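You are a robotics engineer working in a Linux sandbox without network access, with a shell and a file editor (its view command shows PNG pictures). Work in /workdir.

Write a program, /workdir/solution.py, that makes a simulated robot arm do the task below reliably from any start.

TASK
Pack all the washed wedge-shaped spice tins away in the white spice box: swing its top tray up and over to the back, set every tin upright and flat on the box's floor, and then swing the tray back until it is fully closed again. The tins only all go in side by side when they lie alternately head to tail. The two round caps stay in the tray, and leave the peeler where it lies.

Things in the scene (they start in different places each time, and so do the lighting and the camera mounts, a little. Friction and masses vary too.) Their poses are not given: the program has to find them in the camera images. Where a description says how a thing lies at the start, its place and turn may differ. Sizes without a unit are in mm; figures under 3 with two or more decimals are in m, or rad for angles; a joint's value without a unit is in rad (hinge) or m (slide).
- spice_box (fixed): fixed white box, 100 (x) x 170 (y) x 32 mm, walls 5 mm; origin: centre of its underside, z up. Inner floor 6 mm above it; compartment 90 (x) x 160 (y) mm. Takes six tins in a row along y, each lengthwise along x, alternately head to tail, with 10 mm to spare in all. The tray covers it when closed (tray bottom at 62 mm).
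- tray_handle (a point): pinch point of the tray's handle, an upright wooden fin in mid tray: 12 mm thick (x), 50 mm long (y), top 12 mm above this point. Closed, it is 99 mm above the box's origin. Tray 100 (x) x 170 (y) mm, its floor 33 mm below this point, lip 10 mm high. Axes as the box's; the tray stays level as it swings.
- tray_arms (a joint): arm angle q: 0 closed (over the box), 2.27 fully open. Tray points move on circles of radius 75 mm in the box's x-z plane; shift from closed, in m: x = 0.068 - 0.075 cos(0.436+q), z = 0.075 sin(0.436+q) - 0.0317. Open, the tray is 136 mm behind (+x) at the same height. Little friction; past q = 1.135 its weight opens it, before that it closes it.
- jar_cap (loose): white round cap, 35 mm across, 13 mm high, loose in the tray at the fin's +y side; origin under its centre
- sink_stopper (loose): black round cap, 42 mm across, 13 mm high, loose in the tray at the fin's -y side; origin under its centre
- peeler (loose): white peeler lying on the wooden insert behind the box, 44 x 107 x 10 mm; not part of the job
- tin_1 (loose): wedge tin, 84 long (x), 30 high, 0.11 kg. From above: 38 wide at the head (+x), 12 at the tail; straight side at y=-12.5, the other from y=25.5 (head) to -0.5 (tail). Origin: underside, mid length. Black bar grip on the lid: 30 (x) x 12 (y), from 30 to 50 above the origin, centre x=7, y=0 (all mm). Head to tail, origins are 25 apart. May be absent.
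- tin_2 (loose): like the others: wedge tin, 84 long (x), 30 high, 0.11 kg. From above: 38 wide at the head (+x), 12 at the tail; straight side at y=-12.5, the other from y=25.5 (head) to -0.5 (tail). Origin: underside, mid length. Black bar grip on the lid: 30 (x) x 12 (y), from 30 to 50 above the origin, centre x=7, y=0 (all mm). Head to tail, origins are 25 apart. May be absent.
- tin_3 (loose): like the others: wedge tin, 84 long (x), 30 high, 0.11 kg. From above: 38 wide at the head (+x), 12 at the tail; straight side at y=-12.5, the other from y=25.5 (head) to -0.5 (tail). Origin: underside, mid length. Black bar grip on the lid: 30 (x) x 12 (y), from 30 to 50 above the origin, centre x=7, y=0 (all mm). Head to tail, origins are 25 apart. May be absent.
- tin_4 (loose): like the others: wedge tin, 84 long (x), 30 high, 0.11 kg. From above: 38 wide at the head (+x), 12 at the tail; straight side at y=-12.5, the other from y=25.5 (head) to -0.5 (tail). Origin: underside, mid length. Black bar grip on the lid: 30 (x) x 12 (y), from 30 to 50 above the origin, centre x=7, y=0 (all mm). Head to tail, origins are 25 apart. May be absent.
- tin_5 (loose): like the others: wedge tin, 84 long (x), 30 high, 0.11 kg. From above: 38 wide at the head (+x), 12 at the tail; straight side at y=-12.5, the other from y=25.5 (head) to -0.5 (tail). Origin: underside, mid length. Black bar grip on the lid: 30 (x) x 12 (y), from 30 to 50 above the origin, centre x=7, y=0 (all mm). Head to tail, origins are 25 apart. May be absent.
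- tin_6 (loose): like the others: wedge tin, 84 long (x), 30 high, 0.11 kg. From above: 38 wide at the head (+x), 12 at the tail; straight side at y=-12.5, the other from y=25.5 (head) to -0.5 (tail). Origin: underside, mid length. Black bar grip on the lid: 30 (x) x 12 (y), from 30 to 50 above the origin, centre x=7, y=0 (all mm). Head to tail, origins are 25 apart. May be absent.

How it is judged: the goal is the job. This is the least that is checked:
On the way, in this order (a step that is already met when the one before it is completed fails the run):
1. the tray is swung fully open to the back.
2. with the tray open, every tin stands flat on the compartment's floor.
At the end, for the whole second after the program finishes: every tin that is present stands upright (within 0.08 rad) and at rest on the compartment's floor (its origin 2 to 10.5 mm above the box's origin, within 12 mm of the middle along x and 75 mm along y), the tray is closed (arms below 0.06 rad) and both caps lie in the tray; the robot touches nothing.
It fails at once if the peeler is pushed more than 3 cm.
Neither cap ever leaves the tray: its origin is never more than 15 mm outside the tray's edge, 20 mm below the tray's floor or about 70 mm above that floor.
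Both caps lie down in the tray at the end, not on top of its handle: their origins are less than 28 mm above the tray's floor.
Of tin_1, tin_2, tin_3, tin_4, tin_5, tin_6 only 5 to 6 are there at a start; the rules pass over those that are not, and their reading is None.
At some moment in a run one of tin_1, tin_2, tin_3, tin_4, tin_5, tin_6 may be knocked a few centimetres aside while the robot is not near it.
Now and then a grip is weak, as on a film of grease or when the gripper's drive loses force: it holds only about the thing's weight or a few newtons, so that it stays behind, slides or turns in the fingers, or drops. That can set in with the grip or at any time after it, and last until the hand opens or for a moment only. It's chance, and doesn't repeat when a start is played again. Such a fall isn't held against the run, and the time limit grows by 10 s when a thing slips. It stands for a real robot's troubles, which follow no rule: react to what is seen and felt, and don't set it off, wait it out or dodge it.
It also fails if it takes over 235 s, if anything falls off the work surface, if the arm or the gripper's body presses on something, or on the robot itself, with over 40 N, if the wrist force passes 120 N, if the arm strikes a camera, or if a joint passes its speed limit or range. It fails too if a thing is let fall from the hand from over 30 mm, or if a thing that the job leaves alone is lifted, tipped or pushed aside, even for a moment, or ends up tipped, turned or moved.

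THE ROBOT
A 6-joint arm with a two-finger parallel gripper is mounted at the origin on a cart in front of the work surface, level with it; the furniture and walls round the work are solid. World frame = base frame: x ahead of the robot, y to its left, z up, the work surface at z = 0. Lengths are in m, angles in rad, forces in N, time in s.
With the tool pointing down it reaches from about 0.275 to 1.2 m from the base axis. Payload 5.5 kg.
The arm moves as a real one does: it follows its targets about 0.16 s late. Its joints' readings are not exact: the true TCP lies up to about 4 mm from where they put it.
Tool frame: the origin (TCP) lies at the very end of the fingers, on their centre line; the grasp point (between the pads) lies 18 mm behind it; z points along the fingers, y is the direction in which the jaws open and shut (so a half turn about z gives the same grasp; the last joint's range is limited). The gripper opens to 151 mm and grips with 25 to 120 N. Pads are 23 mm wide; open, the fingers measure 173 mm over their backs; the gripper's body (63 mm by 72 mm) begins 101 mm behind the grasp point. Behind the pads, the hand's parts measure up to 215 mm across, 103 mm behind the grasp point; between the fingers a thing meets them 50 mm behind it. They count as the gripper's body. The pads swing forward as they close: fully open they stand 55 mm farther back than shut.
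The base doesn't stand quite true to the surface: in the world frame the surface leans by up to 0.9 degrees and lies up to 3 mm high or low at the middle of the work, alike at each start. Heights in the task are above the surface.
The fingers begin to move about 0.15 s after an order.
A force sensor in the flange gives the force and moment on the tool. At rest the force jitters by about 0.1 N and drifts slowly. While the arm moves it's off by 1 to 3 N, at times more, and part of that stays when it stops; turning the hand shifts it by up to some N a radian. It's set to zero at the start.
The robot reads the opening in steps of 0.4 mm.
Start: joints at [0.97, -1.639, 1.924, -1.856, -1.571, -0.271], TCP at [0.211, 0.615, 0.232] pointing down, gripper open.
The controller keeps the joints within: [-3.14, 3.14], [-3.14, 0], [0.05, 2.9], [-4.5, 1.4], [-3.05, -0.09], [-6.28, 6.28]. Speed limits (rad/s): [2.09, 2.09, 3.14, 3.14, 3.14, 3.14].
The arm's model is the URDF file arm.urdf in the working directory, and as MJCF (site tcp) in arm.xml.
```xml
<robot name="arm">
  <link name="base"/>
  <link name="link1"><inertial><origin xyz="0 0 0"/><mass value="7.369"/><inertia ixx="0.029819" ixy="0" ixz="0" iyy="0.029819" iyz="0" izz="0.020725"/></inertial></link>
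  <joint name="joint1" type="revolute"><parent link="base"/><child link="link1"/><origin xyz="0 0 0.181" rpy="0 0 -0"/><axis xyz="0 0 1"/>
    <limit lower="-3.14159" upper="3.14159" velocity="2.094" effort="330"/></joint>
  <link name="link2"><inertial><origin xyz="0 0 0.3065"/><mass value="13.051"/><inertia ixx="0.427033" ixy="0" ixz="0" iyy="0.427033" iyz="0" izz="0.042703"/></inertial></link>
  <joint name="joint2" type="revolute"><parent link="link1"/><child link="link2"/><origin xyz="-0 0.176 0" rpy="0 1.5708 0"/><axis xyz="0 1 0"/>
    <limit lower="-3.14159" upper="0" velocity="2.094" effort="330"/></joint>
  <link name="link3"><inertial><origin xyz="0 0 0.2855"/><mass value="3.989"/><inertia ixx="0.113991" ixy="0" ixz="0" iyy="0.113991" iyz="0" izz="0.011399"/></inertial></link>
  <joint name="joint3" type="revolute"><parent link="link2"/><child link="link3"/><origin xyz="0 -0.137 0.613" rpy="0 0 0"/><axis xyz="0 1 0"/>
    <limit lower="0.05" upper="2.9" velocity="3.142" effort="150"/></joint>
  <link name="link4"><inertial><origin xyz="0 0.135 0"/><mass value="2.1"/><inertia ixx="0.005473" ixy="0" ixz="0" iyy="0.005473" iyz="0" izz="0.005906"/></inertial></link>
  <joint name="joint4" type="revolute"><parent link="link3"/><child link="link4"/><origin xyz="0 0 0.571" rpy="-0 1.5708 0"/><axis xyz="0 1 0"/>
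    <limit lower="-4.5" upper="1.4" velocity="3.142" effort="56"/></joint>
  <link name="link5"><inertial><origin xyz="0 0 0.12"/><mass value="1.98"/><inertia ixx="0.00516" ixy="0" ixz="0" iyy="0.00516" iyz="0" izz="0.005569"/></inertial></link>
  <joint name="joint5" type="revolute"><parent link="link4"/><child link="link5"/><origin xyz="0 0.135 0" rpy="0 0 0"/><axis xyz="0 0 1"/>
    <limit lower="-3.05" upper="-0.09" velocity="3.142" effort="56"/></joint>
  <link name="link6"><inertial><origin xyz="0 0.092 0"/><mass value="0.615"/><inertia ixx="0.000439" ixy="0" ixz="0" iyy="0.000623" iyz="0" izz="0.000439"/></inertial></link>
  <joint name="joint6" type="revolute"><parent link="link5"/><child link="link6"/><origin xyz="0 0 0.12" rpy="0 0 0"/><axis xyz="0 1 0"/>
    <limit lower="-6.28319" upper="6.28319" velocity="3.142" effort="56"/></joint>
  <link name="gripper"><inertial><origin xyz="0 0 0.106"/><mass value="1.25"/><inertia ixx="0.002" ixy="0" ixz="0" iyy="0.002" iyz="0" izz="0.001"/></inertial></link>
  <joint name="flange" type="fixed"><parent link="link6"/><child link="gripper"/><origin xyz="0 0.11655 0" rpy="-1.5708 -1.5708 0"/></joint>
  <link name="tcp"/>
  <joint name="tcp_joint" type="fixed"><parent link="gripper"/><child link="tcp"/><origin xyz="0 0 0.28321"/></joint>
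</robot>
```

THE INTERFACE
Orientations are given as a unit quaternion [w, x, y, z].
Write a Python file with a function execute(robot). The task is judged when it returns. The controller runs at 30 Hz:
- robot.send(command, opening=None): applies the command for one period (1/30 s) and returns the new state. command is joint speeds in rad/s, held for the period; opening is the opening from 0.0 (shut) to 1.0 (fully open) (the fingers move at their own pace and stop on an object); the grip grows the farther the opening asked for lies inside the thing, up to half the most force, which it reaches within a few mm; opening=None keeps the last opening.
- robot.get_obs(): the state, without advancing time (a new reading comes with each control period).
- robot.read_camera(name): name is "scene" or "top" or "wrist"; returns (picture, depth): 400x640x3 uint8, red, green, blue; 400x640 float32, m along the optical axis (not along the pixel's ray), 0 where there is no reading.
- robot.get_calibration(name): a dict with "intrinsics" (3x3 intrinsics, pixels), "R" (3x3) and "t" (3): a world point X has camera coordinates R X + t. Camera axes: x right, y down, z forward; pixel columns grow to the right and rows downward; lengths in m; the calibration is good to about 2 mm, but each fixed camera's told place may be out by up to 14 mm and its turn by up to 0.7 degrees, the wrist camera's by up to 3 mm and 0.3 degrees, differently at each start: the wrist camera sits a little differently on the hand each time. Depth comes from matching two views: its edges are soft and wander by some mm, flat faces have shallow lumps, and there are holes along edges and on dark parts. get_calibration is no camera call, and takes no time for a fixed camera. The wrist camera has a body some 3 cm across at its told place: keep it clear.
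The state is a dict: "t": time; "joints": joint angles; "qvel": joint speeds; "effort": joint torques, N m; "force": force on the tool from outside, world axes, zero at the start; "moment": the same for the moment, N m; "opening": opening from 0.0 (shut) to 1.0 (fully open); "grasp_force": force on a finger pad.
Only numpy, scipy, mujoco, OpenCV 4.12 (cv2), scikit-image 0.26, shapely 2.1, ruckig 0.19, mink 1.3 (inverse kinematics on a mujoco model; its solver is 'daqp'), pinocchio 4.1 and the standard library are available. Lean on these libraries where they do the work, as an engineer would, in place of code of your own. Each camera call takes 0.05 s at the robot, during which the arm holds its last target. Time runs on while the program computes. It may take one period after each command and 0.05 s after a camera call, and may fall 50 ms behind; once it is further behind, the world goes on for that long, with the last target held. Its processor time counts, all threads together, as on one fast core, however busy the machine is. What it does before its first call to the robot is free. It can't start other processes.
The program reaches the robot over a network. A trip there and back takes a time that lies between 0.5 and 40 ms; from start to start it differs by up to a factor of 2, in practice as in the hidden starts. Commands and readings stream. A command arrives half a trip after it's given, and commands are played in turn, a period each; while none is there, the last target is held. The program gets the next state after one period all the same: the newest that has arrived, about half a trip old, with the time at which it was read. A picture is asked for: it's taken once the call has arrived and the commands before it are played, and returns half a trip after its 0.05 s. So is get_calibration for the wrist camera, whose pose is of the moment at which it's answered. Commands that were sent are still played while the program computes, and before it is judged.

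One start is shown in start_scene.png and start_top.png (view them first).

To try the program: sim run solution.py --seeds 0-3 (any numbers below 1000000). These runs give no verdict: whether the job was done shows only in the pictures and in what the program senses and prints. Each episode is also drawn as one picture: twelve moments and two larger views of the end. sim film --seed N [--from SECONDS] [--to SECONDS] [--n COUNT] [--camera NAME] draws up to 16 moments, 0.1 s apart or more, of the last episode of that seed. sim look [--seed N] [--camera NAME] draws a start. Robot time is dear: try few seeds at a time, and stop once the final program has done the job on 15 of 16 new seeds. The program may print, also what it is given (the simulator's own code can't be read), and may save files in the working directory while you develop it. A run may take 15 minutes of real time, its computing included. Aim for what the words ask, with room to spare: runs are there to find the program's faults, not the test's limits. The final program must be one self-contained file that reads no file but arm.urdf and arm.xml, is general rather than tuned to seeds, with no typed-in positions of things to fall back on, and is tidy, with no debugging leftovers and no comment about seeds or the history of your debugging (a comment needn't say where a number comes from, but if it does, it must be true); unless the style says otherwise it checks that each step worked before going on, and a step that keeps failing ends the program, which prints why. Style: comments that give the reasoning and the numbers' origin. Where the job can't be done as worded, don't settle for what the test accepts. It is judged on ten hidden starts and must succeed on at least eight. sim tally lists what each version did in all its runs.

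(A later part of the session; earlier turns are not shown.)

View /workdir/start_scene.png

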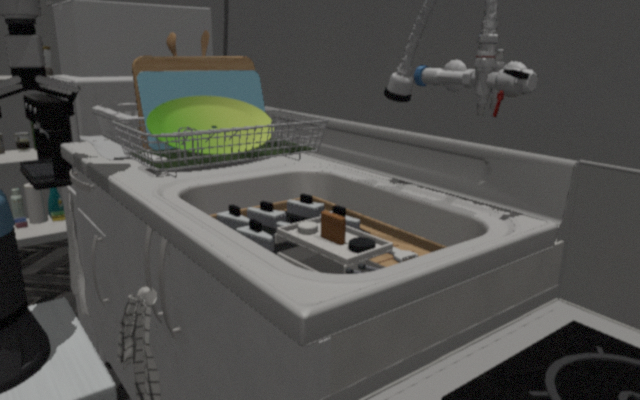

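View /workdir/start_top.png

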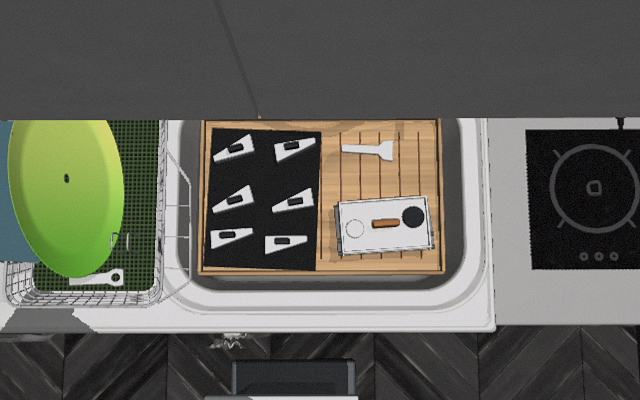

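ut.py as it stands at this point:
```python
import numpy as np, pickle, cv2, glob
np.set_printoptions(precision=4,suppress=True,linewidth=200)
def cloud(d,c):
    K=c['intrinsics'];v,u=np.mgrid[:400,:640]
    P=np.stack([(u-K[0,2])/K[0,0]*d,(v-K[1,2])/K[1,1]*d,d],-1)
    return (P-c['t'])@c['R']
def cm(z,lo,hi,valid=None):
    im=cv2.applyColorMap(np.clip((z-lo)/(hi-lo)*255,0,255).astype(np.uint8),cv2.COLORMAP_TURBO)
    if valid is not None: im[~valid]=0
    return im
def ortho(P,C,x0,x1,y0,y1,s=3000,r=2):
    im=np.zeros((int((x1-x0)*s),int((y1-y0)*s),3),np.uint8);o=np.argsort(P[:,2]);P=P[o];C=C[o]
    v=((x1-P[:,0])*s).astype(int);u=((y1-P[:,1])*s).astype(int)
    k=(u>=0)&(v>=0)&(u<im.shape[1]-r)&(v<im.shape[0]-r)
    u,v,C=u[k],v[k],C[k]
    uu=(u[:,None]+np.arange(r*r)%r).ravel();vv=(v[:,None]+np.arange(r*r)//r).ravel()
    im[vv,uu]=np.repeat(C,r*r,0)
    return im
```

```bash
cd /workdir; cat > solution.py <<'E'
"""Pack the wedge-shaped spice tins into the spice box.

The top camera finds the sink's wooden insert; everything finer comes from the
wrist camera's depth, which doesn't care about light and shadow. The tray is swung
open, the tins are set in head to tail from the end farthest from the mat, each
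pushed up against the row so that the 10 mm to spare are left for the last, and the
tray is swung shut. Every step is checked by sight or by force.

Lengths are in m. Poses are 4x4 matrices, given in the box's frame once the box has
been found. The hand's frame has its origin at the TCP, z pointing back up the
fingers, y along the jaws' travel and x towards the wrist camera.
"""
import itertools

import cv2
import mink
import mujoco
import numpy as np
import ruckig
from scipy import ndimage
from scipy.optimize import least_squares
from scipy.spatial.transform import Rotation
from shapely import Polygon

DT = 1 / 30


def rectangle(length, width, x=0.0):
    return np.array([[-1, -1], [1, -1], [1, 1], [-1, 1]]) * [length / 2, width / 2] + [x, 0]


# Sizes from the task. Outlines run anticlockwise.
TIN = np.array([[-42, -12.5], [42, -12.5], [42, 25.5], [-42, -0.5]]) / 1000
BAR_X, LID_Z, BAR_Z = 0.007, 0.030, 0.050
BAR = rectangle(0.030, 0.012, BAR_X)
PITCH = 0.025                               # between the origins of tins head to tail
MOST_TINS, FEWEST_TINS = 6, 5
BOX, COMPARTMENT = rectangle(0.100, 0.170), rectangle(0.090, 0.160)
FLOOR_Z, RIM_Z, HALF_ROW = 0.006, 0.032, 0.080
LIP_Z, FIN_Z = 0.076, 0.111                 # tops of the tray's lip and fin, shut or open
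OPEN_ANGLE = 2.27
STROKE, FINGER, PAD = 0.151, 0.011, 0.023   # full opening; a finger's thickness and width

# The wall cabinet's underside is 0.61 above the box (top camera's depth) and the wrist
# reaches 0.46 above the TCP, so this height clears both the cabinet and the fin.
TRAVEL_Z = 0.125
CARRY_Z = 0.058     # a carried tin's underside: just over the other tins' bars
MARGIN = 0.006      # kept between the hand and obstacles; the TCP is good to 4 mm
WIDE = 0.030        # opening for travel and for free-standing things
NARROW = 0.0146     # opening in the row: an 11 mm finger in the 13 mm between two bars


class Setback(Exception):
    """A step didn't work, but may when tried again."""


class Failure(Exception):
    """The job can't be finished."""


# ---------------------------------------------------------------- geometry

def frame(x=0.0, y=0.0, z=0.0, yaw=0.0, pitch=0.0, roll=0.0):
    pose = np.eye(4)
    pose[:3, :3] = Rotation.from_euler("ZYX", [yaw, pitch, roll]).as_matrix()
    pose[:3, 3] = x, y, z
    return pose


def coordinates(pose):
    """The inverse of frame(). Yaw wraps at 0.7 rad, which keeps the last joint in range
    and turns the wrist camera past the robot's side rather than past the tap."""
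    yaw, pitch, roll = Rotation.from_matrix(pose[:3, :3]).as_euler("ZYX")
    return np.r_[pose[:3, 3], 0.7 - (0.7 - yaw) % (2 * np.pi), pitch, roll]


def moved(pose, x=None, y=None, z=None):
    """The pose with the given position coordinates replaced."""
    pose = pose.copy()
    for axis, value in enumerate((x, y, z)):
        if value is not None:
            pose[axis, 3] = value
    return pose


def into(pose, points):
    return (points - pose[:3, 3]) @ pose[:3, :3]


def out_of(pose, points):
    return points @ pose[:3, :3].T + pose[:3, 3]


def tilt(pose):
    return np.arccos(np.clip(pose[2, 2], -1, 1))


def leaned(pose, normal):
    """The pose turned the shortest way until its z axis is the given normal."""
    pose = pose.copy()
    pose[:3, :3] = Rotation.align_vectors([normal], [pose[:3, 2]])[0].as_matrix() @ pose[:3, :3]
    return pose


def outside(outline, points):
    """How far points lie outside a convex outline, seen from above (negative inside)."""
    edges = np.roll(outline, -1, axis=0) - outline
    normals = edges[:, ::-1] * [1, -1] / np.linalg.norm(edges, axis=1)[:, None]
    return np.maximum.reduce([points[..., 0] * nx + points[..., 1] * ny - offset for (nx, ny), offset
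                              in zip(normals, (outline * normals).sum(1))])


def outside_prism(outline, bottom, top, points):
    z = points[..., 2]
    return np.maximum(outside(outline, points), np.maximum(bottom - z, z - top))


def outside_tin(points):
    """Signed distance from the tin's surface, for points in the tin's frame."""
    return np.minimum(outside_prism(TIN, 0, LID_Z, points), outside_prism(BAR, 0, BAR_Z, points))


def grid(outline, z, spacing, inset=0.0):
    """Points that fill an outline at a height."""
    axes = [np.linspace(lo + inset, hi - inset, int((hi - lo) / spacing) + 2)
            for lo, hi in zip(outline.min(0), outline.max(0))]
    points = np.array([(x, y, z) for x, y in itertools.product(*axes)])
    return points[outside(outline, points) < 1e-6 - inset]


def footprint(tin):
    corners = np.array([(x, y, z) for x, y in TIN for z in (0, LID_Z)])
    return Polygon(out_of(tin, corners)[:, :2]).convex_hull


def tray_shift(angle):
    """Where the tray is, from shut, at an angle of its arms (the task's formula)."""
    return np.array([0.068 - 0.075 * np.cos(0.436 + angle), 0, 0.075 * np.sin(0.436 + angle) - 0.0317])


OPEN_X = tray_shift(OPEN_ANGLE)[0]
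# The open tray and the arms beside it, whose pivots stand up to 101 mm from the box's
# middle (wrist camera's depth).
OPEN_TRAY = rectangle(0.100, 0.202, OPEN_X)
OPEN_ARMS = [rectangle(0.110, 0.017, 0.050) + [0, y] for y in (-0.0925, 0.0925)]


# ---------------------------------------------------------------- sight

class View:
    """One picture as an image of 3-D points; NaN where the hand is in the way."""

    def __init__(self, picture, depth, intrinsics, camera, hand=None):
        self.intrinsics, self.camera = intrinsics, camera
        # The holes are small, so the nearest reading fills them well.
        nearest = ndimage.distance_transform_edt(depth <= 0, return_distances=False, return_indices=True)
        depth = depth[tuple(nearest)]
        rows, columns = np.indices(depth.shape)
        rays = np.dstack([columns, rows, np.ones(depth.shape)]) @ np.linalg.inv(intrinsics).T
        self.points = out_of(camera, rays * depth[..., None])
        # Soft edges leave points in mid air; they show as steep steps in depth.
        self.solid = cv2.morphologyEx(depth, cv2.MORPH_GRADIENT, np.ones((3, 3))) < 0.02 * depth
        hue, saturation, _ = cv2.split(cv2.cvtColor(picture, cv2.COLOR_RGB2HSV))
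        self.wood = (hue > 4) & (hue < 26) & (saturation > 60)
        if hand is not None:
            own = outside_prism(rectangle(0.07, 0.24), 0.001, 0.3, into(hand, self.points)) < 0
            self.points[ndimage.binary_dilation(own, iterations=4)] = np.nan

    def pixels(self, points):
        projected = into(self.camera, points) @ self.intrinsics.T
        return np.rint(projected[..., :2] / projected[..., 2:]).astype(int)

    def seen_at(self, points):
        """What the camera sees in the directions of the given points."""
        u, v = np.moveaxis(self.pixels(points), -1, 0)
        height, width = self.solid.shape
        seen = self.points[v.clip(0, height - 1), u.clip(0, width - 1)]
        seen[(u < 0) | (u >= width) | (v < 0) | (v >= height)] = np.nan
        return seen

    def around(self, pose, radius):
        """The part of the point image round a pose, in that pose's frame."""
        corners = np.array(list(itertools.product((-radius, radius), (-radius, radius), (0, BAR_Z))))
        pixels = self.pixels(out_of(pose, corners)).clip(0)
        (left, top), (right, bottom) = pixels.min(0), pixels.max(0)
        return into(pose, self.points[top:bottom + 1, left:right + 1])


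def fit_plane(points):
    """Upward normal and height at x = y = 0 of the plane most of the points lie in."""
    design = np.c_[points[:, :2], np.ones(len(points))]
    keep = np.ones(len(points), bool)
    for _ in range(4):
        plane = np.linalg.lstsq(design[keep], points[keep, 2], rcond=None)[0]
        error = abs(points[:, 2] - design @ plane)
        keep = error < 3 * np.median(error) + 1e-4
    normal = np.r_[-plane[:2], 1]
    return normal / np.linalg.norm(normal), plane[2]


def fit_outlines(pairs, reach):
    """The shift and turn that lay each (outline, points) pair's outline on its points."""
    pairs = [(outline, points[abs(outside(outline, points)) < reach]) for outline, points in pairs]
    if sum(len(points) for _, points in pairs) < 20:
        return np.eye(4)

    def errors(shift):
        cos, sin = np.cos(shift[2]), np.sin(shift[2])
        gaps = [outside(outline, (points[:, :2] - shift[:2]) @ [[cos, -sin], [sin, cos]])
                for outline, points in pairs]
        # The last term holds still what hidden edges leave undetermined.
        return np.concatenate(gaps + [shift * [0.3, 0.3, 0.01]])

    x, y, yaw = least_squares(errors, np.zeros(3), loss="cauchy", f_scale=0.0015,
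                              x_scale=[1, 1, 20], ftol=1e-4, max_nfev=15).x
    return frame(x, y, 0, yaw)


def fit_wall(view, pose, height, thickness):
    """Refine the pose of the tray or the box from the top of its wall. A ridge is
    blurred alike on both sides, so its middle is truer than any single edge."""
    middle = rectangle(0.100 - thickness, 0.170 - thickness)
    points = view.points.reshape(-1, 3)
    points = points[abs(into(pose, points)[:, 2] - height) < 0.006]
    for reach in (0.012, 0.005, 0.004):
        local = into(pose, points)
        local = local[abs(outside(middle, local)) < reach]
        if len(local) < 800:        # the whole ridge gives some 2500 points
            raise Failure("the wall of the tray or the box is not where it should be")
        ridge = local[local[:, 2] > np.percentile(local[:, 2], 70) - 0.003]
        pose = pose @ fit_outlines([(middle, ridge)], reach)
    return pose


def long_axis(points):
    """Middle and heading of an oblong patch."""
    middle = points.mean(0)
    x, y = np.linalg.svd(points[:, :2] - middle[:2], full_matrices=False)[2][0]
    return middle, np.arctan2(y, x)


def brink(local, height):
    """The points along which a top face at this height falls away."""
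    level = height - 0.003
    z = local[..., 2]
    return local[ndimage.binary_dilation(z < level) & (z >= level) & (z < height + 0.003)]


def refine_tin(view, tin, held=False):
    """Fit a tin's height and tilt to its lid, and the rest to its lid's and bar's edges."""
    for reach in (0.006, 0.003):
        local = view.around(tin, 0.055)
        lid = local[(outside(TIN, local) < -0.003) & (outside(BAR, local) > 0.004)
                    & (abs(local[..., 2] - LID_Z) < 1.5 * reach)]
        if len(lid) < 30:
            break
        normal, height = fit_plane(lid)
        if (tin[:3, :3] @ normal)[2] > np.cos(0.05):
            # The depth's lumps fake a degree or two on so small a face: take it as level.
            lid = out_of(tin, lid)
            tin = moved(leaned(tin, [0, 0, 1]), z=np.median(lid[:, 2]) - LID_Z)
        else:
            tin = tin @ leaned(frame(z=height), normal) @ frame(z=-LID_Z)
        local = view.around(tin, 0.055)
        edges = [(TIN, brink(local, LID_Z))] + ([] if held else [(BAR, brink(local, BAR_Z))])
        tin = tin @ fit_outlines(edges, reach)
    return tin


LID_SPOTS = grid(TIN, LID_Z, 0.004, inset=0.002)
BAR_SPOTS = grid(BAR, BAR_Z, 0.003, inset=0.002)


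def agreement(view, tin, spots):
    """Shares of the spots on a tin at which the camera sees it, and sees through it."""
    expected = out_of(tin, spots)
    seen = view.seen_at(expected)
    there = abs(outside_tin(into(tin, seen))) < 0.0025
    beyond = (seen - expected) @ view.camera[:3, 2] > 0
    return there.mean(), (beyond & ~there).mean()


def support(view, tin):
    """Up to 1 for a tin that is there in plain sight, under 0.5 for a wrong guess."""
    shares = [agreement(view, tin, spots) for spots in (LID_SPOTS, BAR_SPOTS)]
    return np.mean([there - 2 * through for there, through in shares])


def find_tins(view, region):
    """The tins whose bars show within a region (a mask of the picture)."""
    points = view.points
    left = points[ndimage.binary_opening(region & view.solid & (points[..., 2] > 0.040))]
    tins = []
    while len(left) > 10:
        # The highest thing left is a bar's top if it is an upright tin at all.
        peak = left[np.argsort(left[:, 2])[-5]]
        near = left[(np.linalg.norm(left - peak, axis=1) < 0.034) & (left[:, 2] > peak[2] - 0.006)]
        patch = connected(near, peak, 0.003)
        middle, yaw = long_axis(patch)
        guesses = [frame(*middle, yaw + turn) @ frame(-BAR_X, 0, -BAR_Z) for turn in (0, np.pi)]
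        spent = np.linalg.norm(left - middle, axis=1) < 0.012
        spent |= np.linalg.norm(left - peak, axis=1) < 0.006
        if len(patch) > 15:
            tin = max((refine_tin(view, guess) for guess in guesses), key=lambda t: support(view, t))
            if support(view, tin) > 0.6:
                tins.append(tin)
                spent |= outside_tin(into(tin, left)) < 0.005
        left = left[~spent]
    return tins


def connected(points, seed, cell):
    """The points that hang together with the seed, seen from above on a grid."""
    origin = points[:, :2].min(0)
    cells = ((points[:, :2] - origin) / cell).astype(int)
    filled = np.zeros(cells.max(0) + 1, bool)
    filled[tuple(cells.T)] = True
    labels = ndimage.label(filled, np.ones((3, 3)))[0][tuple(cells.T)]
    return points[labels == labels[np.linalg.norm(points - seed, axis=1).argmin()]]


# ---------------------------------------------------------------- motion

class Arm:
    """Moves the hand along straight lines given in a work frame."""

    FLIP = frame(roll=np.pi)    # between the hand's frame and the tool's

    def __init__(self, robot):
        self.robot = robot
        model = mujoco.MjModel.from_xml_path("arm.xml")
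        self.target, self.reading = mink.Configuration(model), mink.Configuration(model)
        self.task = mink.FrameTask("tcp", "site", position_cost=1.0, orientation_cost=1.0)
        self.state = robot.get_obs()
        self.target.update(self.state["joints"])
        self.work = np.eye(4)
        self.camera_shift = np.zeros(3)     # the wrist camera's true place less its told one
        self.opening = STROKE
        self.pose = self.measured()
        self.pose_vector = np.r_[self.pose[:3, 3], Rotation.from_matrix(self.pose[:3, :3]).as_euler("ZYX")]

    def measured(self):
        self.reading.update(self.state["joints"])
        tool = self.reading.get_transform_frame_to_world("tcp", "site").as_matrix()
        return np.linalg.inv(self.work) @ tool @ self.FLIP

    def force(self):
        return self.state["force"] @ self.work[:3, :3]

    def gap(self):
        return self.state["opening"] * STROKE

    def set_work_frame(self, pose):
        """Work from now on in a frame that is given in the present one."""
        self.work = self.work @ pose
        self.pose = np.linalg.inv(pose) @ self.pose
        self.pose_vector = coordinates(self.pose)

    def step(self, vector):
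        """Send one period's joint speeds, which take the target to a pose vector."""
        self.pose_vector, self.pose = vector, frame(*vector)
        before = self.target.q
        self.task.set_target(mink.SE3.from_matrix(self.work @ self.pose @ self.FLIP))
        for _ in range(2):
            change = mink.solve_ik(self.target, [self.task], 1.0, "daqp", damping=1e-9)
            self.target.integrate_inplace(change, 1.0)
        change = self.target.q - before
        change /= max(1.0, (abs(change) / DT / [1.7, 1.7, 2.6, 2.6, 2.6, 2.6]).max())   # 82 % of the limits
        self.target.update(before + change)
        self.state = self.robot.send(change / DT, self.opening / STROKE)

    def wait(self, seconds):
        for _ in range(round(seconds / DT)):
            self.step(self.pose_vector)

    def settle(self):
        """Wait until the lagging arm has come to rest."""
        self.wait(0.2)
        for _ in range(15):
            if abs(self.state["qvel"]).max() < 0.005:
                break
            self.wait(DT)

    def open(self, opening):
        """Set the opening and wait until the fingers have stopped."""
        self.opening = opening
        self.wait(0.3)
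        for _ in range(15):
            before = self.gap()
            self.wait(0.1)
            if abs(self.gap() - before) < 0.0003:
                break

    def path(self, goals, speed=0.3, blend=0.015, start=None):
        """Pose vectors, one a period. Each leg starts and ends at rest, but the next is
        added in over its last `blend` metres, which rounds the corner without a stop."""
        first = here = self.pose_vector if start is None else coordinates(start)
        steps, overlap = np.zeros((0, 6)), 0
        for goal in goals:
            leg = profile(coordinates(goal) - here, speed)
            here = here + leg[-1]
            increments = np.diff(leg, axis=0)
            overlap = min(overlap, len(increments))
            steps[len(steps) - overlap:] += increments[:overlap]
            steps = np.vstack([steps, increments[overlap:]])
            # A turn counts as the way it takes a point 0.1 m from the TCP.
            remaining = np.linalg.norm((leg[-1] - leg[1:]) * [1, 1, 1, 0.1, 0.1, 0.1], axis=1)
            overlap = min(int((remaining < blend).sum()), len(increments) // 2)
        return first + np.cumsum(steps, axis=0)

    def move(self, *goals, speed=0.3, blend=0.015, watch=None):
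        """Move through free space; back off and report if something is in the way."""
        rest = self.force()
        path = self.path(goals, speed, blend)
        for index, vector in enumerate(path):
            self.step(vector)
            # Moving and turning alone shift the reading by up to about 10 N.
            if np.linalg.norm(self.force() - rest) > 20:
                for earlier in path[max(0, index - 14):index][::-1]:
                    self.step(earlier)
                raise Setback("the hand ran into something")
            if watch:
                watch()

    def probe(self, goal, speed, limit):
        """Move slowly from rest until the force against the motion passes the limit.
        Returns whether it did; the hand is then left where it touched."""
        start, rest = self.pose[:3, 3], self.force()
        way = goal[:3, 3] - start
        if np.linalg.norm(way) < 1e-4:
            return False
        path = self.path([goal], speed)
        for vector in np.vstack([path] + [path[-1]] * 7):     # 7 periods let the arm catch up
            self.step(vector)
            if (rest - self.force()) @ way / np.linalg.norm(way) > limit:
                # The target has run ahead of the arm; taking it back takes the force off.
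                self.step(np.r_[self.measured()[:3, 3], vector[3:]])
                return True
        return False

    def look(self):
        self.settle()
        view = self.capture("wrist")
        return view

    def capture(self, name):
        picture, depth = self.robot.read_camera(name)
        calibration = self.robot.get_calibration(name)
        world = np.eye(4)
        world[:3, :3], world[:3, 3] = calibration["R"], calibration["t"]
        camera = np.linalg.inv(world @ self.work)
        if name != "wrist":
            return View(picture, depth, calibration["intrinsics"], camera)
        camera[:3, 3] += self.pose[:3, :3] @ self.camera_shift
        return View(picture, depth, calibration["intrinsics"], camera, self.measured())


def profile(change, speed):
    """A jerk-limited straight move from zero to `change`, sampled every period."""
    order = ruckig.InputParameter(1)
    # The share of the way is what is planned, limited by whichever is slower: travel or turn.
    travel, turn = np.linalg.norm(change[:3]) + 1e-4, np.linalg.norm(change[3:]) + 1e-3
    order.target_position = [1.0]
    order.max_velocity = [min(speed / travel, 1.8 / turn)]
    order.max_acceleration = [min(0.8 / travel, 4.0 / turn)]
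    order.max_jerk = [min(6.0 / travel, 30.0 / turn)]
    trajectory = ruckig.Trajectory(1)
    ruckig.Ruckig(1).calculate(order, trajectory)
    times = np.linspace(0, trajectory.duration, int(trajectory.duration / DT) + 2)
    return np.outer([trajectory.at_time(time)[0][0] for time in times], change)


class Obstacles:
    """What the hand and a carried tin must keep clear of while the tray is open."""

    def __init__(self, furniture, far_edge):
        # The tap hangs some 5 cm behind the insert's far edge, from 0.24 above the box
        # (scene camera's depth); the wrist camera doesn't see it, so a fence stands in.
        fence = [out_of(far_edge, np.array([0.03, y, z]))
                 for y in np.arange(-0.32, 0.32, 0.02) for z in np.arange(0.22, 0.46, 0.02)]
        tray = [grid(rectangle(0.100, 0.170, OPEN_X), LIP_Z, 0.01),
                grid(rectangle(0.012, 0.050, OPEN_X), FIN_Z, 0.01)]
        # The arms' upper edges rise from 26 mm at x = 0 to 69 mm at x = 90 mm (wrist camera).
        arms = [(x, y, min(0.024 + x / 2, 0.069)) for x in np.arange(0, 0.135, 0.008) for y in (-0.098, 0.098)]
        cells = np.unique(np.rint(furniture / 0.008), axis=0, return_index=True)[1]
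        self.points = np.vstack([furniture[cells], fence, *tray, arms])

    def clearance(self, vectors, opening, tin_in_hand=None):
        """The least room round the hand, and the tin in it, over some pose vectors."""
        # Outline, bottom and top of the fingers, their links, the body, the flange and
        # the camera: sizes from the task, the links' from the wrist camera's depth.
        parts = [(rectangle(PAD, opening + 2 * FINGER), 0, 0.045),
                 (rectangle(0.042, opening + 0.064), 0.045, 0.150),
                 (rectangle(0.072, 0.072), 0.119, 0.250),
                 (rectangle(0.092, 0.092), 0.250, 0.400),
                 (rectangle(0.090, 0.040, 0.072) + [0, -0.025], 0.203, 0.243)]
        least = 0.03
        for vector in vectors:
            local = into(frame(*vector), self.points)
            local = local[(abs(local[:, 0] - 0.025) < 0.11) & (abs(local[:, 1]) < 0.075)]
            gaps = [outside_prism(*part, local) for part in parts]
            if tin_in_hand is not None:
                gaps.append(outside_tin(into(tin_in_hand, local)))
            least = np.min(gaps, initial=least)
        return least


# ---------------------------------------------------------------- the job

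class Packer:
    def __init__(self, robot):
        self.arm = Arm(robot)
        self.insert = None      # the middle of the wooden insert, turned like the robot's base
        self.insert_size = None
        self.obstacles = None
        self.side = None        # +1 or -1: the side of the box, along y, on which the mat lies
        self.tins = []          # every tin's pose as last seen
        self.free_spots = []    # places on the mat from which tins have been taken

    def run(self):
        self.find_box()
        self.swing_tray(OPEN_ANGLE)
        self.measure_box()
        self.pack()
        self.swing_tray(0.0)
        print(f"done: {len(self.tins)} tins packed and the tray shut at {self.arm.state['t']:.0f} s")

    # ---- finding things

    def find_insert(self, view):
        """The insert is the large level patch of wood. Returns the fin's rough pose."""
        points = view.points[view.wood & view.solid]
        points = points[np.isfinite(points[:, 2])]
        if len(points) < 2000:
            raise Failure("the wooden insert can't be seen")
        level = np.median(points[:, 2])
        low, high = np.percentile(points[abs(points[:, 2] - level - 0.007) < 0.02], [0.5, 99.5], axis=0)
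        self.insert, self.insert_size = frame(*(low + high)[:2] / 2, level), (high - low)[:2]
        return level

    def survey_pose(self):
        """High in front of the cabinet, leaning so that the camera takes in the whole insert."""
        return self.insert @ frame(0.03 - self.insert_size[0] / 2, 0, 0.35, pitch=-0.22)

    def over_insert(self, points, inset=0.0):
        return outside(rectangle(*self.insert_size), into(self.insert, points)) < -inset

    def find_box(self):
        """Locate the box, and with it the error in the wrist camera's told place."""
        arm = self.arm
        self.find_insert(arm.capture("top"))
        survey = self.survey_pose()
        # Rising first takes the hand over the dish rack.
        arm.move(moved(arm.pose, z=survey[2, 3]), survey, speed=0.45, blend=0.08)
        overview = arm.look()
        level = self.find_insert(overview)
        points = overview.points
        high = points[self.over_insert(points, 0.04) & overview.wood & (abs(points[..., 2] - level - FIN_Z) < 0.01)]
        if len(high) < 30:
            raise Failure("the tray's handle can't be seen")
        middle, heading = long_axis(high[high[:, 2] > np.median(high[:, 2]) - 0.003])
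        box = frame(*middle[:2], middle[2] - FIN_Z, heading % np.pi - np.pi / 2)

        # Seen from opposite sides the camera's error has opposite signs: the mean is the
        # truth and half the difference is the error.
        arm.opening = WIDE
        fits, normals, views = [], [], [overview]
        for yaw in (0.0, np.pi):
            arm.move(box @ frame(z=TRAVEL_Z + 0.01, yaw=yaw) @ frame(x=-0.06))
            views.append(arm.look())
            local = into(box, views[-1].points)
            floor = (abs(local[..., 2]) < 0.008) & self.over_insert(views[-1].points, 0.02) & views[-1].solid
            normals.append(fit_plane(views[-1].points[floor][::5])[0])
            fits.append(fit_wall(views[-1], leaned(box, normals[-1]), LIP_Z, 0.003))
        box = leaned(frame(*(coordinates(fits[0]) + coordinates(fits[1])) / 2), np.sum(normals, axis=0))
        arm.camera_shift[:2] = into(box, fits[1][:3, 3])[:2]
        local = into(box, views[1].points)
        fin = outside_prism(rectangle(0.006, 0.040), FIN_Z - 0.006, FIN_Z + 0.006, local) < 0
        box = box @ frame(z=np.median(local[fin, 2]) - FIN_Z)

        # Touching the fin with shut fingers gives the error in height.
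        arm.opening = 0.0
        above = box @ frame(z=FIN_Z + 0.006, yaw=-np.pi / 2)
        arm.move(above @ frame(z=0.012), above)
        arm.settle()
        if not arm.probe(above @ frame(z=-0.013), speed=0.006, limit=3):
            raise Failure("the tray's handle isn't where it was seen")
        arm.camera_shift[2] = into(box, arm.pose[:3, 3])[2] - FIN_Z
        box = box @ frame(z=arm.camera_shift[2])
        arm.move(above @ frame(z=0.004))

        arm.set_work_frame(box)
        self.insert = leaned(moved(np.linalg.inv(box) @ self.insert, z=0.0), [0, 0, 1])
        for view in views:
            view.points, view.camera = into(box, view.points), np.linalg.inv(box) @ view.camera
        self.side = np.sign(self.insert[1, 3])
        self.tins = find_tins(overview, self.over_insert(overview.points, 0.01) & (outside(BOX, overview.points) > 0.02))
        furniture = np.vstack([view.points[view.solid][::3] for view in views])
        z = furniture[:, 2]
        furniture = furniture[(z > np.where(self.over_insert(furniture), 0.14, 0.05)) & self.over_insert(furniture, -0.14)]
        self.obstacles = Obstacles(furniture, self.insert @ frame(x=self.insert_size[0] / 2))
        print(f"found the box and {len(self.tins)} tins")

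    def box_view_pose(self):
        return frame(0.035, 0, TRAVEL_Z, np.pi)

    def measure_box(self):
        """Take the work frame from the box's own rim, seen from the side on which the
        camera is when a tin goes in, so that what error is left in its place cancels."""
        self.arm.move(self.box_view_pose())
        self.arm.set_work_frame(fit_wall(self.arm.look(), np.eye(4), RIM_Z, 0.005))

    def observe(self, middle, radius):
        """Look, and replace what was known of the tins within a radius of a point."""
        view = self.arm.look()
        points = view.points
        region = self.over_insert(points, 0.005) & (points[..., 2] < 0.12)
        region &= np.linalg.norm(points[..., :2] - middle[:2], axis=-1) < radius + 0.025
        for outline in (OPEN_TRAY, *OPEN_ARMS):
            region &= outside(outline, points) > 0.002
        found = find_tins(view, region)
        self.tins = found + [tin for tin in self.tins if np.linalg.norm(tin[:2, 3] - middle[:2]) > radius
                             and all(np.linalg.norm(tin[:2, 3] - new[:2, 3]) > 0.018 for new in found)]
        return view, found

    def inspect_box(self):
        self.travel(self.box_view_pose())
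        self.observe(np.zeros(2), 0.10)

    def survey(self):
        """Look over the whole insert for tins."""
        # The wrist can only rise once it is out from under the cabinet.
        foot = self.insert @ frame(0.05 - self.insert_size[0] / 2, 0, TRAVEL_Z + 0.02, -np.pi / 2)
        self.travel(foot)
        self.arm.opening = STROKE
        self.arm.move(self.survey_pose())
        self.observe(self.insert[:2, 3], 0.4)
        self.arm.opening = WIDE
        self.arm.move(foot)

    # ---- the tray

    def tray_angle(self):
        """Back off from the fin and read the arms' angle from where its top is."""
        arm = self.arm
        arm.move(moved(arm.pose, z=max(TRAVEL_Z, arm.pose[2, 3])),
                 frame(arm.pose[0, 3], 0.035, TRAVEL_Z, -np.pi / 2))
        view = arm.look()
        zone = outside_prism(rectangle(0.18, 0.03, OPEN_X / 2), FIN_Z - 0.01, FIN_Z + 0.05, view.points) < 0
        fin = view.points[zone & view.solid]
        if len(fin) < 30:
            raise Setback("the tray's handle can't be seen")
        x, _, z = np.median(fin[fin[:, 2] > np.percentile(fin[:, 2], 90) - 0.003], axis=0)
        angles = np.linspace(0, OPEN_ANGLE, 228)
        return min(angles, key=lambda angle: np.linalg.norm(tray_shift(angle) - [x, 0, z - FIN_Z]))

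    def swing_tray(self, goal):
        angle = OPEN_ANGLE - goal
        for _ in range(4):
            try:
                self.swing(angle, goal)
            except Setback as setback:
                print(f"swinging the tray: {setback}")
            self.arm.open(WIDE)
            angle = self.tray_angle()
            if abs(angle - goal) < 0.035:
                return
            print(f"the tray's arms stand at {angle:.2f} rad instead of {goal:.2f}")
        raise Failure("the tray can't be swung to its stop")

    def swing(self, start, goal):
        """Pinch the fin and lead it round its circle, giving way to any other force."""
        arm = self.arm
        # The pads' middle is on the pinch point with the TCP 30 mm below the fin's top;
        # 3 mm less leaves room over the caps.
        shut = frame(z=FIN_Z - 0.027, yaw=-np.pi / 2)
        pinch = frame(*tray_shift(start)) @ shut
        arm.opening = WIDE
        arm.move(moved(arm.pose, z=max(TRAVEL_Z, arm.pose[2, 3])), pinch @ frame(z=0.04), blend=0.005)
        arm.move(pinch, speed=0.08)
        arm.settle()
        rest = arm.force()
        arm.open(0.0095)    # 2.5 mm inside the fin: a grip of some 30 N, which can still slide
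        give = np.zeros(3)
        end = goal + 0.01 * np.sign(start - goal)       # its weight takes the tray the last 0.7 mm
        for share in profile(np.array([0.075 * abs(end - start), 0, 0, 0, 0, 0]), 0.035)[:, 0]:
            angle = start + np.sign(end - start) * share / 0.075
            force = arm.force() - rest
            if np.linalg.norm(force) > 30:
                raise Setback("the tray jams")
            if arm.state["grasp_force"] < 0.3 and arm.gap() < 0.0102:
                raise Setback("the fin slipped out")
            tangent = np.array([np.sin(0.436 + angle), 0, np.cos(0.436 + angle)])
            force -= tangent * (force @ tangent)
            # The first 4 N are the tray's weight and the sensor's error. Against the arm's
            # 14 N/mm (measured) and its lag, 0.1 mm/s per N is well damped.
            give += force * max(0.0, 1 - 4 / (np.linalg.norm(force) + 1e-6)) * 1e-4 * DT
            arm.step(coordinates(frame(*tray_shift(angle) + give) @ shut))
        arm.settle()

    # ---- moving among the obstacles

    def clearance(self, goals, opening, tin_in_hand=None, start=None):
        path = self.arm.path(goals, start=start)
        way = np.cumsum(np.linalg.norm(np.diff(path, axis=0, prepend=path[:1]) * [1, 1, 1, 0.1, 0.1, 0.1], axis=1))
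        every_12_mm = np.unique(way // 0.012, return_index=True)[1]
        return self.obstacles.clearance(path[[*every_12_mm[1:], -1]], opening, tin_in_hand)

    def clearest(self, routes, opening, tin_in_hand=None, start=None):
        """The first route that keeps the margin or else the roomiest, and its clearance."""
        best = (-np.inf, None)
        for route in routes:
            room = self.clearance(route, opening, tin_in_hand, start)
            best = max(best, (room, route), key=lambda option: option[0])
            if room >= MARGIN:
                break
        return best

    def travel(self, goal, opening=WIDE):
        """Take the empty hand to a pose, staying over the tins' bars on the way."""
        def backed_off(pose, z):
            return pose @ frame(z=max(0.0, z - pose[2, 3]) / pose[2, 2])

        here = self.arm.pose
        free, up, over = backed_off(here, 0.075), backed_off(here, TRAVEL_Z), backed_off(goal, TRAVEL_Z)
        hub = self.insert[:2, 3]
        room, route = self.clearest([[free, goal], [up, goal], [up, over, goal],
                                     [free, moved(up, *hub), moved(over, *hub), over, goal],
                                     [free, moved(free, y=hub[1]), moved(over, *hub), goal]], max(opening, self.arm.opening))
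        if room < 0:
            raise Setback("there is no clear way for the hand")

        def open_when_free():
            if self.arm.pose[2, 3] > 0.07:
                self.arm.opening = opening

        self.arm.move(*route, blend=0.01, watch=open_when_free)

    # ---- the row in the box

    def slot(self, index, along):
        """A tin in the row. `along` runs towards the mat's side. The first has its
        straight side to the end wall, and each next one is turned by half a turn."""
        yaw = np.pi * (index + (self.side < 0))
        return frame(0, self.side * along, FLOOR_Z, yaw)

    @staticmethod
    def packed(index):
        """Where along the row a tin is when there are no gaps before it."""
        return -HALF_ROW + PITCH * (index + 0.5)

    def free_span(self, row):
        """Between which places along the row the next tin fits."""
        index = len(row)
        last = HALF_ROW - (-TIN[:, 1].min() if index % 2 else TIN[:, 1].max())
        first = self.packed(index)
        if row:
            first = max(first, self.side * row[-1][1, 3] + PITCH - 0.003)
            while footprint(self.slot(index, first)).intersects(footprint(row[-1])):
                first += 0.0005
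        return first, last

    @staticmethod
    def seated(tin):
        return (tilt(tin) < 0.06 and abs(tin[2, 3] - FLOOR_Z) < 0.003
                and abs(tin[0, 3]) < 0.010 and abs(tin[1, 3]) < 0.073)

    def row(self):
        """The tins that stand as they should, from the far end on. A gap before one is
        no fault as long as the next tin, which will close it, can still go in."""
        row = []
        for tin in sorted(filter(self.seated, self.tins), key=lambda tin: self.side * tin[1, 3]):
            first, last = self.free_span(row + [tin])
            full = len(row) + 1 == len(self.tins) >= FEWEST_TINS
            if tin[:3, 0] @ self.slot(len(row), 0)[:3, 0] < np.cos(0.15) or (last - first < 0.003 and not full):
                break
            row.append(tin)
        return row

    # ---- the tins

    def pack(self):
        setbacks, surveyed = 0, False
        while True:
            if len(self.tins) == MOST_TINS and all(map(self.seated, self.tins)):
                return
            if all(map(self.seated, self.tins)):
                if surveyed and len(self.tins) >= FEWEST_TINS:
                    return
                if surveyed:
                    raise Failure(f"only {len(self.tins)} tins can be found")
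                self.survey()
                self.inspect_box()
                surveyed = True
                continue
            surveyed = False
            try:
                self.transfer()
            except Setback as setback:
                print(f"{self.arm.state['t']:.0f} s: {setback}")
                setbacks += 1
                if setbacks > 7:
                    raise Failure("too many tries at the tins have failed") from setback

    def gate(self):
        """Where carried tins line up: off the box's open end, on its centre line."""
        return np.array([0.0, self.side * 0.135])

    def next_tin(self, tins):
        """What lies astray in the box comes first, the topmost of it; then the tin nearest
        the gate, so that none is carried over another."""
        row = self.row()
        rest = [tin for tin in tins if not any(tin is placed for placed in row)]
        astray = [tin for tin in rest if footprint(tin).intersects(Polygon(BOX))]
        if astray:
            return max(astray, key=lambda tin: out_of(tin, np.array([BAR_X, 0, BAR_Z]))[2] + 0.1 * self.side * tin[1, 3])
        return min(rest, key=lambda tin: np.linalg.norm(tin[:2, 3] - self.gate()), default=None)

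    def transfer(self):
        """Take one tin to the end of the row."""
        # A tin may have been knocked since it was last seen, so look again from close by.
        guess = self.next_tin(self.tins)
        self.travel(self.view_pose(guess))
        view, found = self.observe(guess[:2, 3], 0.06)
        tin = self.next_tin(found)
        if tin is None:
            raise Setback("a tin is no longer where it was")
        if np.linalg.norm(tin[:2, 3] - guess[:2, 3]) < 0.06 and self.next_tin(self.tins) is not tin \
                and footprint(self.next_tin(self.tins)).intersects(Polygon(BOX)):
            return
        row = self.row()
        first, last = self.free_span(row)
        grip, opening, route, entry = self.plan(view, tin, len(row), first, last)
        self.pick(tin @ grip, opening)
        self.tins = [other for other in self.tins if other is not tin]
        if tilt(tin) < 0.06 and outside(BOX, tin[:3, 3]) > 0.06:
            self.free_spots.append(tin)
        tin_in_hand = np.linalg.inv(grip)
        try:
            self.arm.move(*route, speed=0.2, watch=self.check_grip)
            self.place(tin_in_hand, len(row), entry, first)
        except Setback:
            if self.holding():
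                self.put_aside(tin_in_hand)
            self.tins.append(leaned(moved(self.arm.pose @ tin_in_hand, z=0.0), [0, 0, 1]))
            self.arm.open(NARROW)
            if outside(BOX, self.arm.pose[:3, 3]) < 0.05:
                self.inspect_box()
            raise
        self.inspect_box()
        if len(self.row()) <= len(row):
            raise Setback("the tin doesn't stand in the row")

    def grips(self, tin, index):
        """Hand poses on the bar, in the tin's frame, best first. Jaws across the bar centre
        the tin and square it up; the hand may lean along the bar to dodge the dish rack."""
        options = []
        for turn, lean in itertools.product((0.0, np.pi), np.arange(-0.6, 0.61, 0.15)):
            # The fingertips' lower corner stays 3.5 mm over the lid.
            lift = 0.0035 + PAD / 2 * abs(np.sin(lean)) + 0.008 * np.cos(lean)
            grip = frame(BAR_X, 0, LID_Z + lift, turn, lean) @ frame(z=-0.008)
            camera_behind = (self.slot(index, 0) @ grip)[0, 0] > 0
            options.append((tilt(tin @ grip) + 1.1 * abs(lean) + 0.7 * camera_behind, len(options), grip))
        return [grip for *_, grip in sorted(options)]

    def view_pose(self, tin):
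        """A free pose with the tin just in front of the fingers, turned for the grip if possible."""
        heading = coordinates(tin @ self.grips(tin, len(self.row()))[0])[3]
        poses = [frame(*tin[:2, 3], TRAVEL_Z, yaw) @ frame(-0.035, aside)
                 for yaw in (heading, np.pi, heading + np.pi, 0.0) for aside in (0.0, 0.06, -0.06)]
        for pose in poses:
            if self.obstacles.clearance([coordinates(pose)], WIDE) > MARGIN + 0.003:
                return pose
        raise Failure("a tin lies where the hand can't look at it")

    def plan(self, view, tin, index, first, last):
        """A grip, an opening, a route to the box and a place along the row to go in at."""
        best = (0.0, None)
        # Open only as far as whatever stands beside the bar allows.
        local = into(tin, view.points[view.solid])
        beside = local[(abs(local[:, 0] - BAR_X) < 0.016) & (abs(local[:, 1]) > 0.012)
                       & (abs(local[:, 2] - LID_Z - 0.02) < 0.014)]
        free = np.sort(np.r_[abs(beside[:, 1]), [1.0] * 10])[9]
        opening = np.clip(2 * (free - FINGER - 0.002), NARROW, WIDE)
        for grip in self.grips(tin, index):
            room = self.obstacles.clearance([coordinates(tin @ grip @ frame(z=z)) for z in (0, 0.03)], opening)
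            if room <= best[0]:
                continue
            # Go in with up to 6 mm of play, or farther back if the hand can't get that close.
            entry = min(first + 0.006, (first + last) / 2)
            entry = max(entry, self.reach(grip, index) + 0.002)
            if entry > last - 0.001:
                continue
            hover = moved(self.slot(index, entry), z=CARRY_Z)
            routes = [[pose @ grip for pose in route] for route in self.carry_routes(tin, hover)]
            on_the_way, route = self.clearest(routes, 0.012, np.linalg.inv(grip), tin @ grip)
            room = min(room, on_the_way)
            best = max(best, (room, (grip, opening, route, entry)), key=lambda option: option[0])
            if room >= MARGIN:
                break
        if best[1] is None:
            raise Failure("a tin lies where the hand can't take it")
        return best[1]

    def reach(self, grip, index):
        """How far towards its packed place the hand can take a tin: the dish rack's handle
        overhangs one end of the sink. Tins left short are pushed home by the next ones."""
        along = self.packed(index) - 0.0015
        while along < HALF_ROW and self.obstacles.clearance(
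                [coordinates(moved(self.slot(index, along), z=z) @ grip) for z in (FLOOR_Z, CARRY_Z)], NARROW) < MARGIN:
            along += 0.003
        return along

    def carry_routes(self, tin, hover):
        """Tin poses that lead to the box: low, and round the open tray rather than over it."""
        lifted = moved(tin, z=max(CARRY_Z, tin[2, 3] + 0.03) + 0.042 * np.sin(tilt(tin)))
        if outside(BOX, tin[:3, 3]) < 0.02:
            return [[lifted, moved(hover, z=lifted[2, 3]), hover]]
        gate = moved(hover, *self.gate())
        clear = self.side * max(self.side * tin[1, 3], 0.165)
        low = moved(tin, z=tin[2, 3] + 0.004)
        return [[lifted, gate, hover],
                [lifted, moved(lifted, *self.gate()), gate, hover],
                [lifted, moved(lifted, y=clear), moved(gate, y=clear), hover],
                [low, moved(low, y=clear), moved(lifted, y=clear), moved(gate, y=clear), hover]]

    def holding(self):
        # The pads give: the 12 mm bar reads as about 9 mm at full force.
        return self.arm.gap() > 0.005

    def check_grip(self):
        if not self.holding():
            raise Setback("the tin slipped out of the fingers")

    def pick(self, pose, opening):
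        arm = self.arm
        self.travel(pose @ frame(z=0.028), opening)
        arm.opening = opening
        arm.settle()
        if arm.probe(pose, speed=0.05, limit=8):
            raise Setback("the fingers came down on something")
        arm.open(0.0)
        if not 0.005 < arm.gap() < 0.014 or arm.state["grasp_force"] < 20:
            gap, force = arm.gap(), arm.state["grasp_force"]
            arm.open(opening)
            raise Setback(f"no firm grip on the bar ({gap * 1000:.0f} mm, {force:.0f} N)")

    def tin_in_hand(self, expected):
        """Where the tin sits in the fingers now: it may have slid or turned about the pads."""
        view = self.arm.look()
        hand = self.arm.pose
        bar = frame(BAR_X, 0, BAR_Z - 0.008)

        def score(tin):
            there, through = agreement(view, tin, LID_SPOTS)
            return there - 2 * through

        guesses = [hand @ expected @ frame(z=-sunk) @ bar @ frame(pitch=pitch) @ np.linalg.inv(bar)
                   for sunk in (0, 0.004, 0.008, 0.012) for pitch in sorted(np.arange(-0.5, 0.51, 0.1), key=abs)]
        tin = refine_tin(view, max(guesses, key=score), held=True)
        self.check_grip()
        if score(tin) < 0.3:        # the fingers hide about half of the lid
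            raise Setback("the tin in the hand can't be made out")
        # The pads fix the tin's y axis better than the camera can measure it.
        tin = np.linalg.inv(hand) @ tin
        return moved(leaned_y(tin, expected[:3, 1]))

    def place(self, expected, index, entry, first):
        arm = self.arm
        for attempt in range(2):
            tin_in_hand = self.tin_in_hand(expected)
            grip = np.linalg.inv(tin_in_hand)
            slot = self.slot(index, entry)
            # The lids of the row stand 4 mm above the rim.
            arm.move(moved(slot, z=FLOOR_Z + LID_Z + 0.006) @ grip, speed=0.1, watch=self.check_grip)
            arm.settle()
            blocked = arm.probe(slot @ frame(z=0.0015) @ grip, speed=0.03, limit=6)
            self.check_grip()
            if not blocked or (arm.pose @ tin_in_hand)[2, 3] < FLOOR_Z + 0.004:
                break
            arm.move(moved(slot, z=CARRY_Z) @ grip, speed=0.1, watch=self.check_grip)
        else:
            raise Setback("the tin doesn't go in")

        if index < MOST_TINS - 1:
            # Slide up to the row and push it home: briskly, then slowly for the last 3 mm.
            home = self.reach(grip, index)
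            touched = False
            for along, speed in ((home + 0.0045, 0.025), (home, 0.006)):
                if along < entry and not touched:
                    touched = arm.probe(moved(arm.pose, y=(self.slot(index, along) @ grip)[1, 3]), speed, limit=6)
            if touched:     # leave the finger on that side room to open
                arm.move(frame(y=self.side * 0.0008) @ arm.pose)
                arm.settle()
        arm.probe(frame(z=-0.0035) @ arm.pose, speed=0.008, limit=3)
        self.tins.append(arm.pose @ tin_in_hand)
        arm.open(NARROW)
        arm.move(arm.pose @ frame(z=0.024), speed=0.08)

    def put_aside(self, tin_in_hand):
        """Set the held tin down on a free spot of the mat."""
        arm = self.arm
        grip = np.linalg.inv(tin_in_hand)
        for spot in reversed(self.free_spots):
            for turn in (0.0, np.pi):
                down = spot @ frame(yaw=turn)
                held = moved(arm.pose @ tin_in_hand, z=CARRY_Z)
                route = [pose @ grip for pose in (held, moved(held, *self.gate()), moved(down, z=CARRY_Z), moved(down, z=0.02))]
                if all(footprint(down).distance(footprint(tin)) > 0.01 for tin in self.tins) \
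                        and self.clearance(route, 0.012, tin_in_hand) > 0.002:
                    arm.move(*route, speed=0.2)
                    arm.settle()
                    arm.probe(moved(down, z=-0.003) @ grip, speed=0.02, limit=4)
                    return
        raise Failure("there is nowhere to set the tin down")


def leaned_y(pose, axis):
    pose = pose.copy()
    pose[:3, :3] = Rotation.align_vectors([axis], [pose[:3, 1]])[0].as_matrix() @ pose[:3, :3]
    return pose


def execute(robot):
    try:
        Packer(robot).run()
    except (Failure, Setback) as failure:
        print(f"stopped: {failure}")
E
cat > dbg.py <<'E'

# ---- development hooks
import pickle, traceback, os, time as _t
np.set_printoptions(precision=4,suppress=True,linewidth=200)
_S=[];_L=[]
def _f(T):
    c=coordinates(T); return '(%.1f %.1f %.1f | %.1f %.1f %.1f)'%(*c[:3]*1000,*np.degrees(c[3:]))
_vi=View.__init__
def _v(s,*a):
    _vi(s,*a); _S.append((_P.arm.state['t'],a))
View.__init__=_v
_st=Arm.step
def _s(s,v):
    _st(s,v); _L.append(np.r_[s.state['t'],v,s.force(),s.gap(),s.state['grasp_force'],s.measured()[:3,3]])
Arm.step=_s
_pr=Arm.probe
def _p(s,g,speed,limit):
    n=len(_L);f=s.force();r=_pr(s,g,speed,limit)
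    if VERB and len(_L)>n:print('    probe %.1f'%s.state['t'],r,'left',((g[:3,3]-s.pose[:3,3])*1000).round(1),'dF',(s.force()-f).round(1))
    return r
Arm.probe=_p
def _wrap(name,fmt):
    o=getattr(Packer,name)
    def w(s,*a):
        r=o(s,*a); print('  %.1f'%s.arm.state['t'],name,fmt(s,a,r)); return r
    setattr(Packer,name,w)
VERB=True
_wrap('find_box',lambda s,a,r:(_f(s.arm.work),s.arm.camera_shift*1000,_f(s.insert),s.insert_size,[_f(t) for t in s.tins],len(s.obstacles.points)))
_wrap('measure_box',lambda s,a,r:_f(s.arm.work))
_wrap('tray_angle',lambda s,a,r:r)
_wrap('observe',lambda s,a,r:' '.join(_f(t)+'%.2f'%support(r[0],t) for t in r[1]))
_wrap('plan',lambda s,a,r:'grip %s open %.1f legs %d entry %.1f span %.1f %.1f'%(_f(r[0]),r[1]*1000,len(r[2]),r[3]*1000,a[3]*1000,a[4]*1000))
_wrap('tin_in_hand',lambda s,a,r:_f(np.linalg.inv(a[0])@r)+' gap %.1f F %.0f'%(s.arm.gap()*1000,s.arm.state['grasp_force']))
def execute(robot):
    global _P
    _P=Packer(robot)
    try: _P.run()
    except (Failure,Setback) as e: print('stopped:',e)
    except Exception: print(traceback.format_exc())
    n='d/r_%d.pkl'%(_t.time()*10%1e7); print(n)
    pickle.dump(dict(S=_S,L=np.array(_L),insert=_P.insert,size=_P.insert_size,obs=_P.obstacles and _P.obstacles.points,work=_P.arm.work),open(n,'wb'))
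E
cat > go.sh <<'E'
cat solution.py dbg.py $2 > dev.py; sim run dev.py --seeds $1
E
cat > a8.py <<'E'
from ut import *
from solution import *
import time
S,L,b=pickle.load(open('d/p2.pkl','rb'));B=frame(*b)
for i in (7,3,5):
    im,d,c,o,pose=S[i];W=np.eye(4);W[:3,:3]=c['R'];W[:3,3]=c['t']
    t=time.time();V=View(im,d,c['intrinsics'],np.linalg.inv(W@B),np.linalg.inv(B)@frame(*pose));t1=time.time()
    p=V.points;T=find_tins(V,(p[...,1]<-.1)&(p[...,1]>-.33)&(abs(p[...,0]-.06)<.17)&(p[...,2]<.06));print(t1-t,time.time()-t1)
    for t in T:print(coordinates(t),support(V,t))
E
OMP_NUM_THREADS=1 python3 a8.py
```

```text
0.5158915519714355 0.34372472763061523
[-0.0027 -0.1917 -0.0002 -4.2219  0.      0.    ] 0.923202614379085
[ 0.0571 -0.1712 -0.0011 -1.1408  0.      0.    ] 0.9673202614379085
[-0.001  -0.3075 -0.001  -4.3354  0.      0.    ] 0.7888071895424837
[ 0.0986 -0.2704 -0.002  -1.5893  0.      0.    ] 0.9313725490196079
[ 0.1665 -0.146  -0.0023 -1.0537  0.      0.    ] 0.8194444444444444
[ 0.2018 -0.248  -0.003  -4.6868  0.      0.    ] 0.7071078431372549
0.07977676391601562 0.23275208473205566
[-0.0018 -0.1867 -0.0009 -4.1721  0.      0.    ] 0.9191176470588236
[ 0.0593 -0.171  -0.0016 -1.1401  0.      0.    ] 0.8088235294117647
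[ 0.101  -0.2695 -0.0022 -1.6398  0.      0.    ] 0.6062091503267975
[ 0.2023 -0.2434 -0.0035 -4.697   0.      0.    ] 0.7222222222222221
0.059502363204956055 0.5428385734558105
[-0.0052 -0.1876 -0.0022 -4.1605  0.      0.    ] 0.8905228758169934
[ 0.0553 -0.1707 -0.003  -1.1546  0.      0.    ] 0.9738562091503269
```

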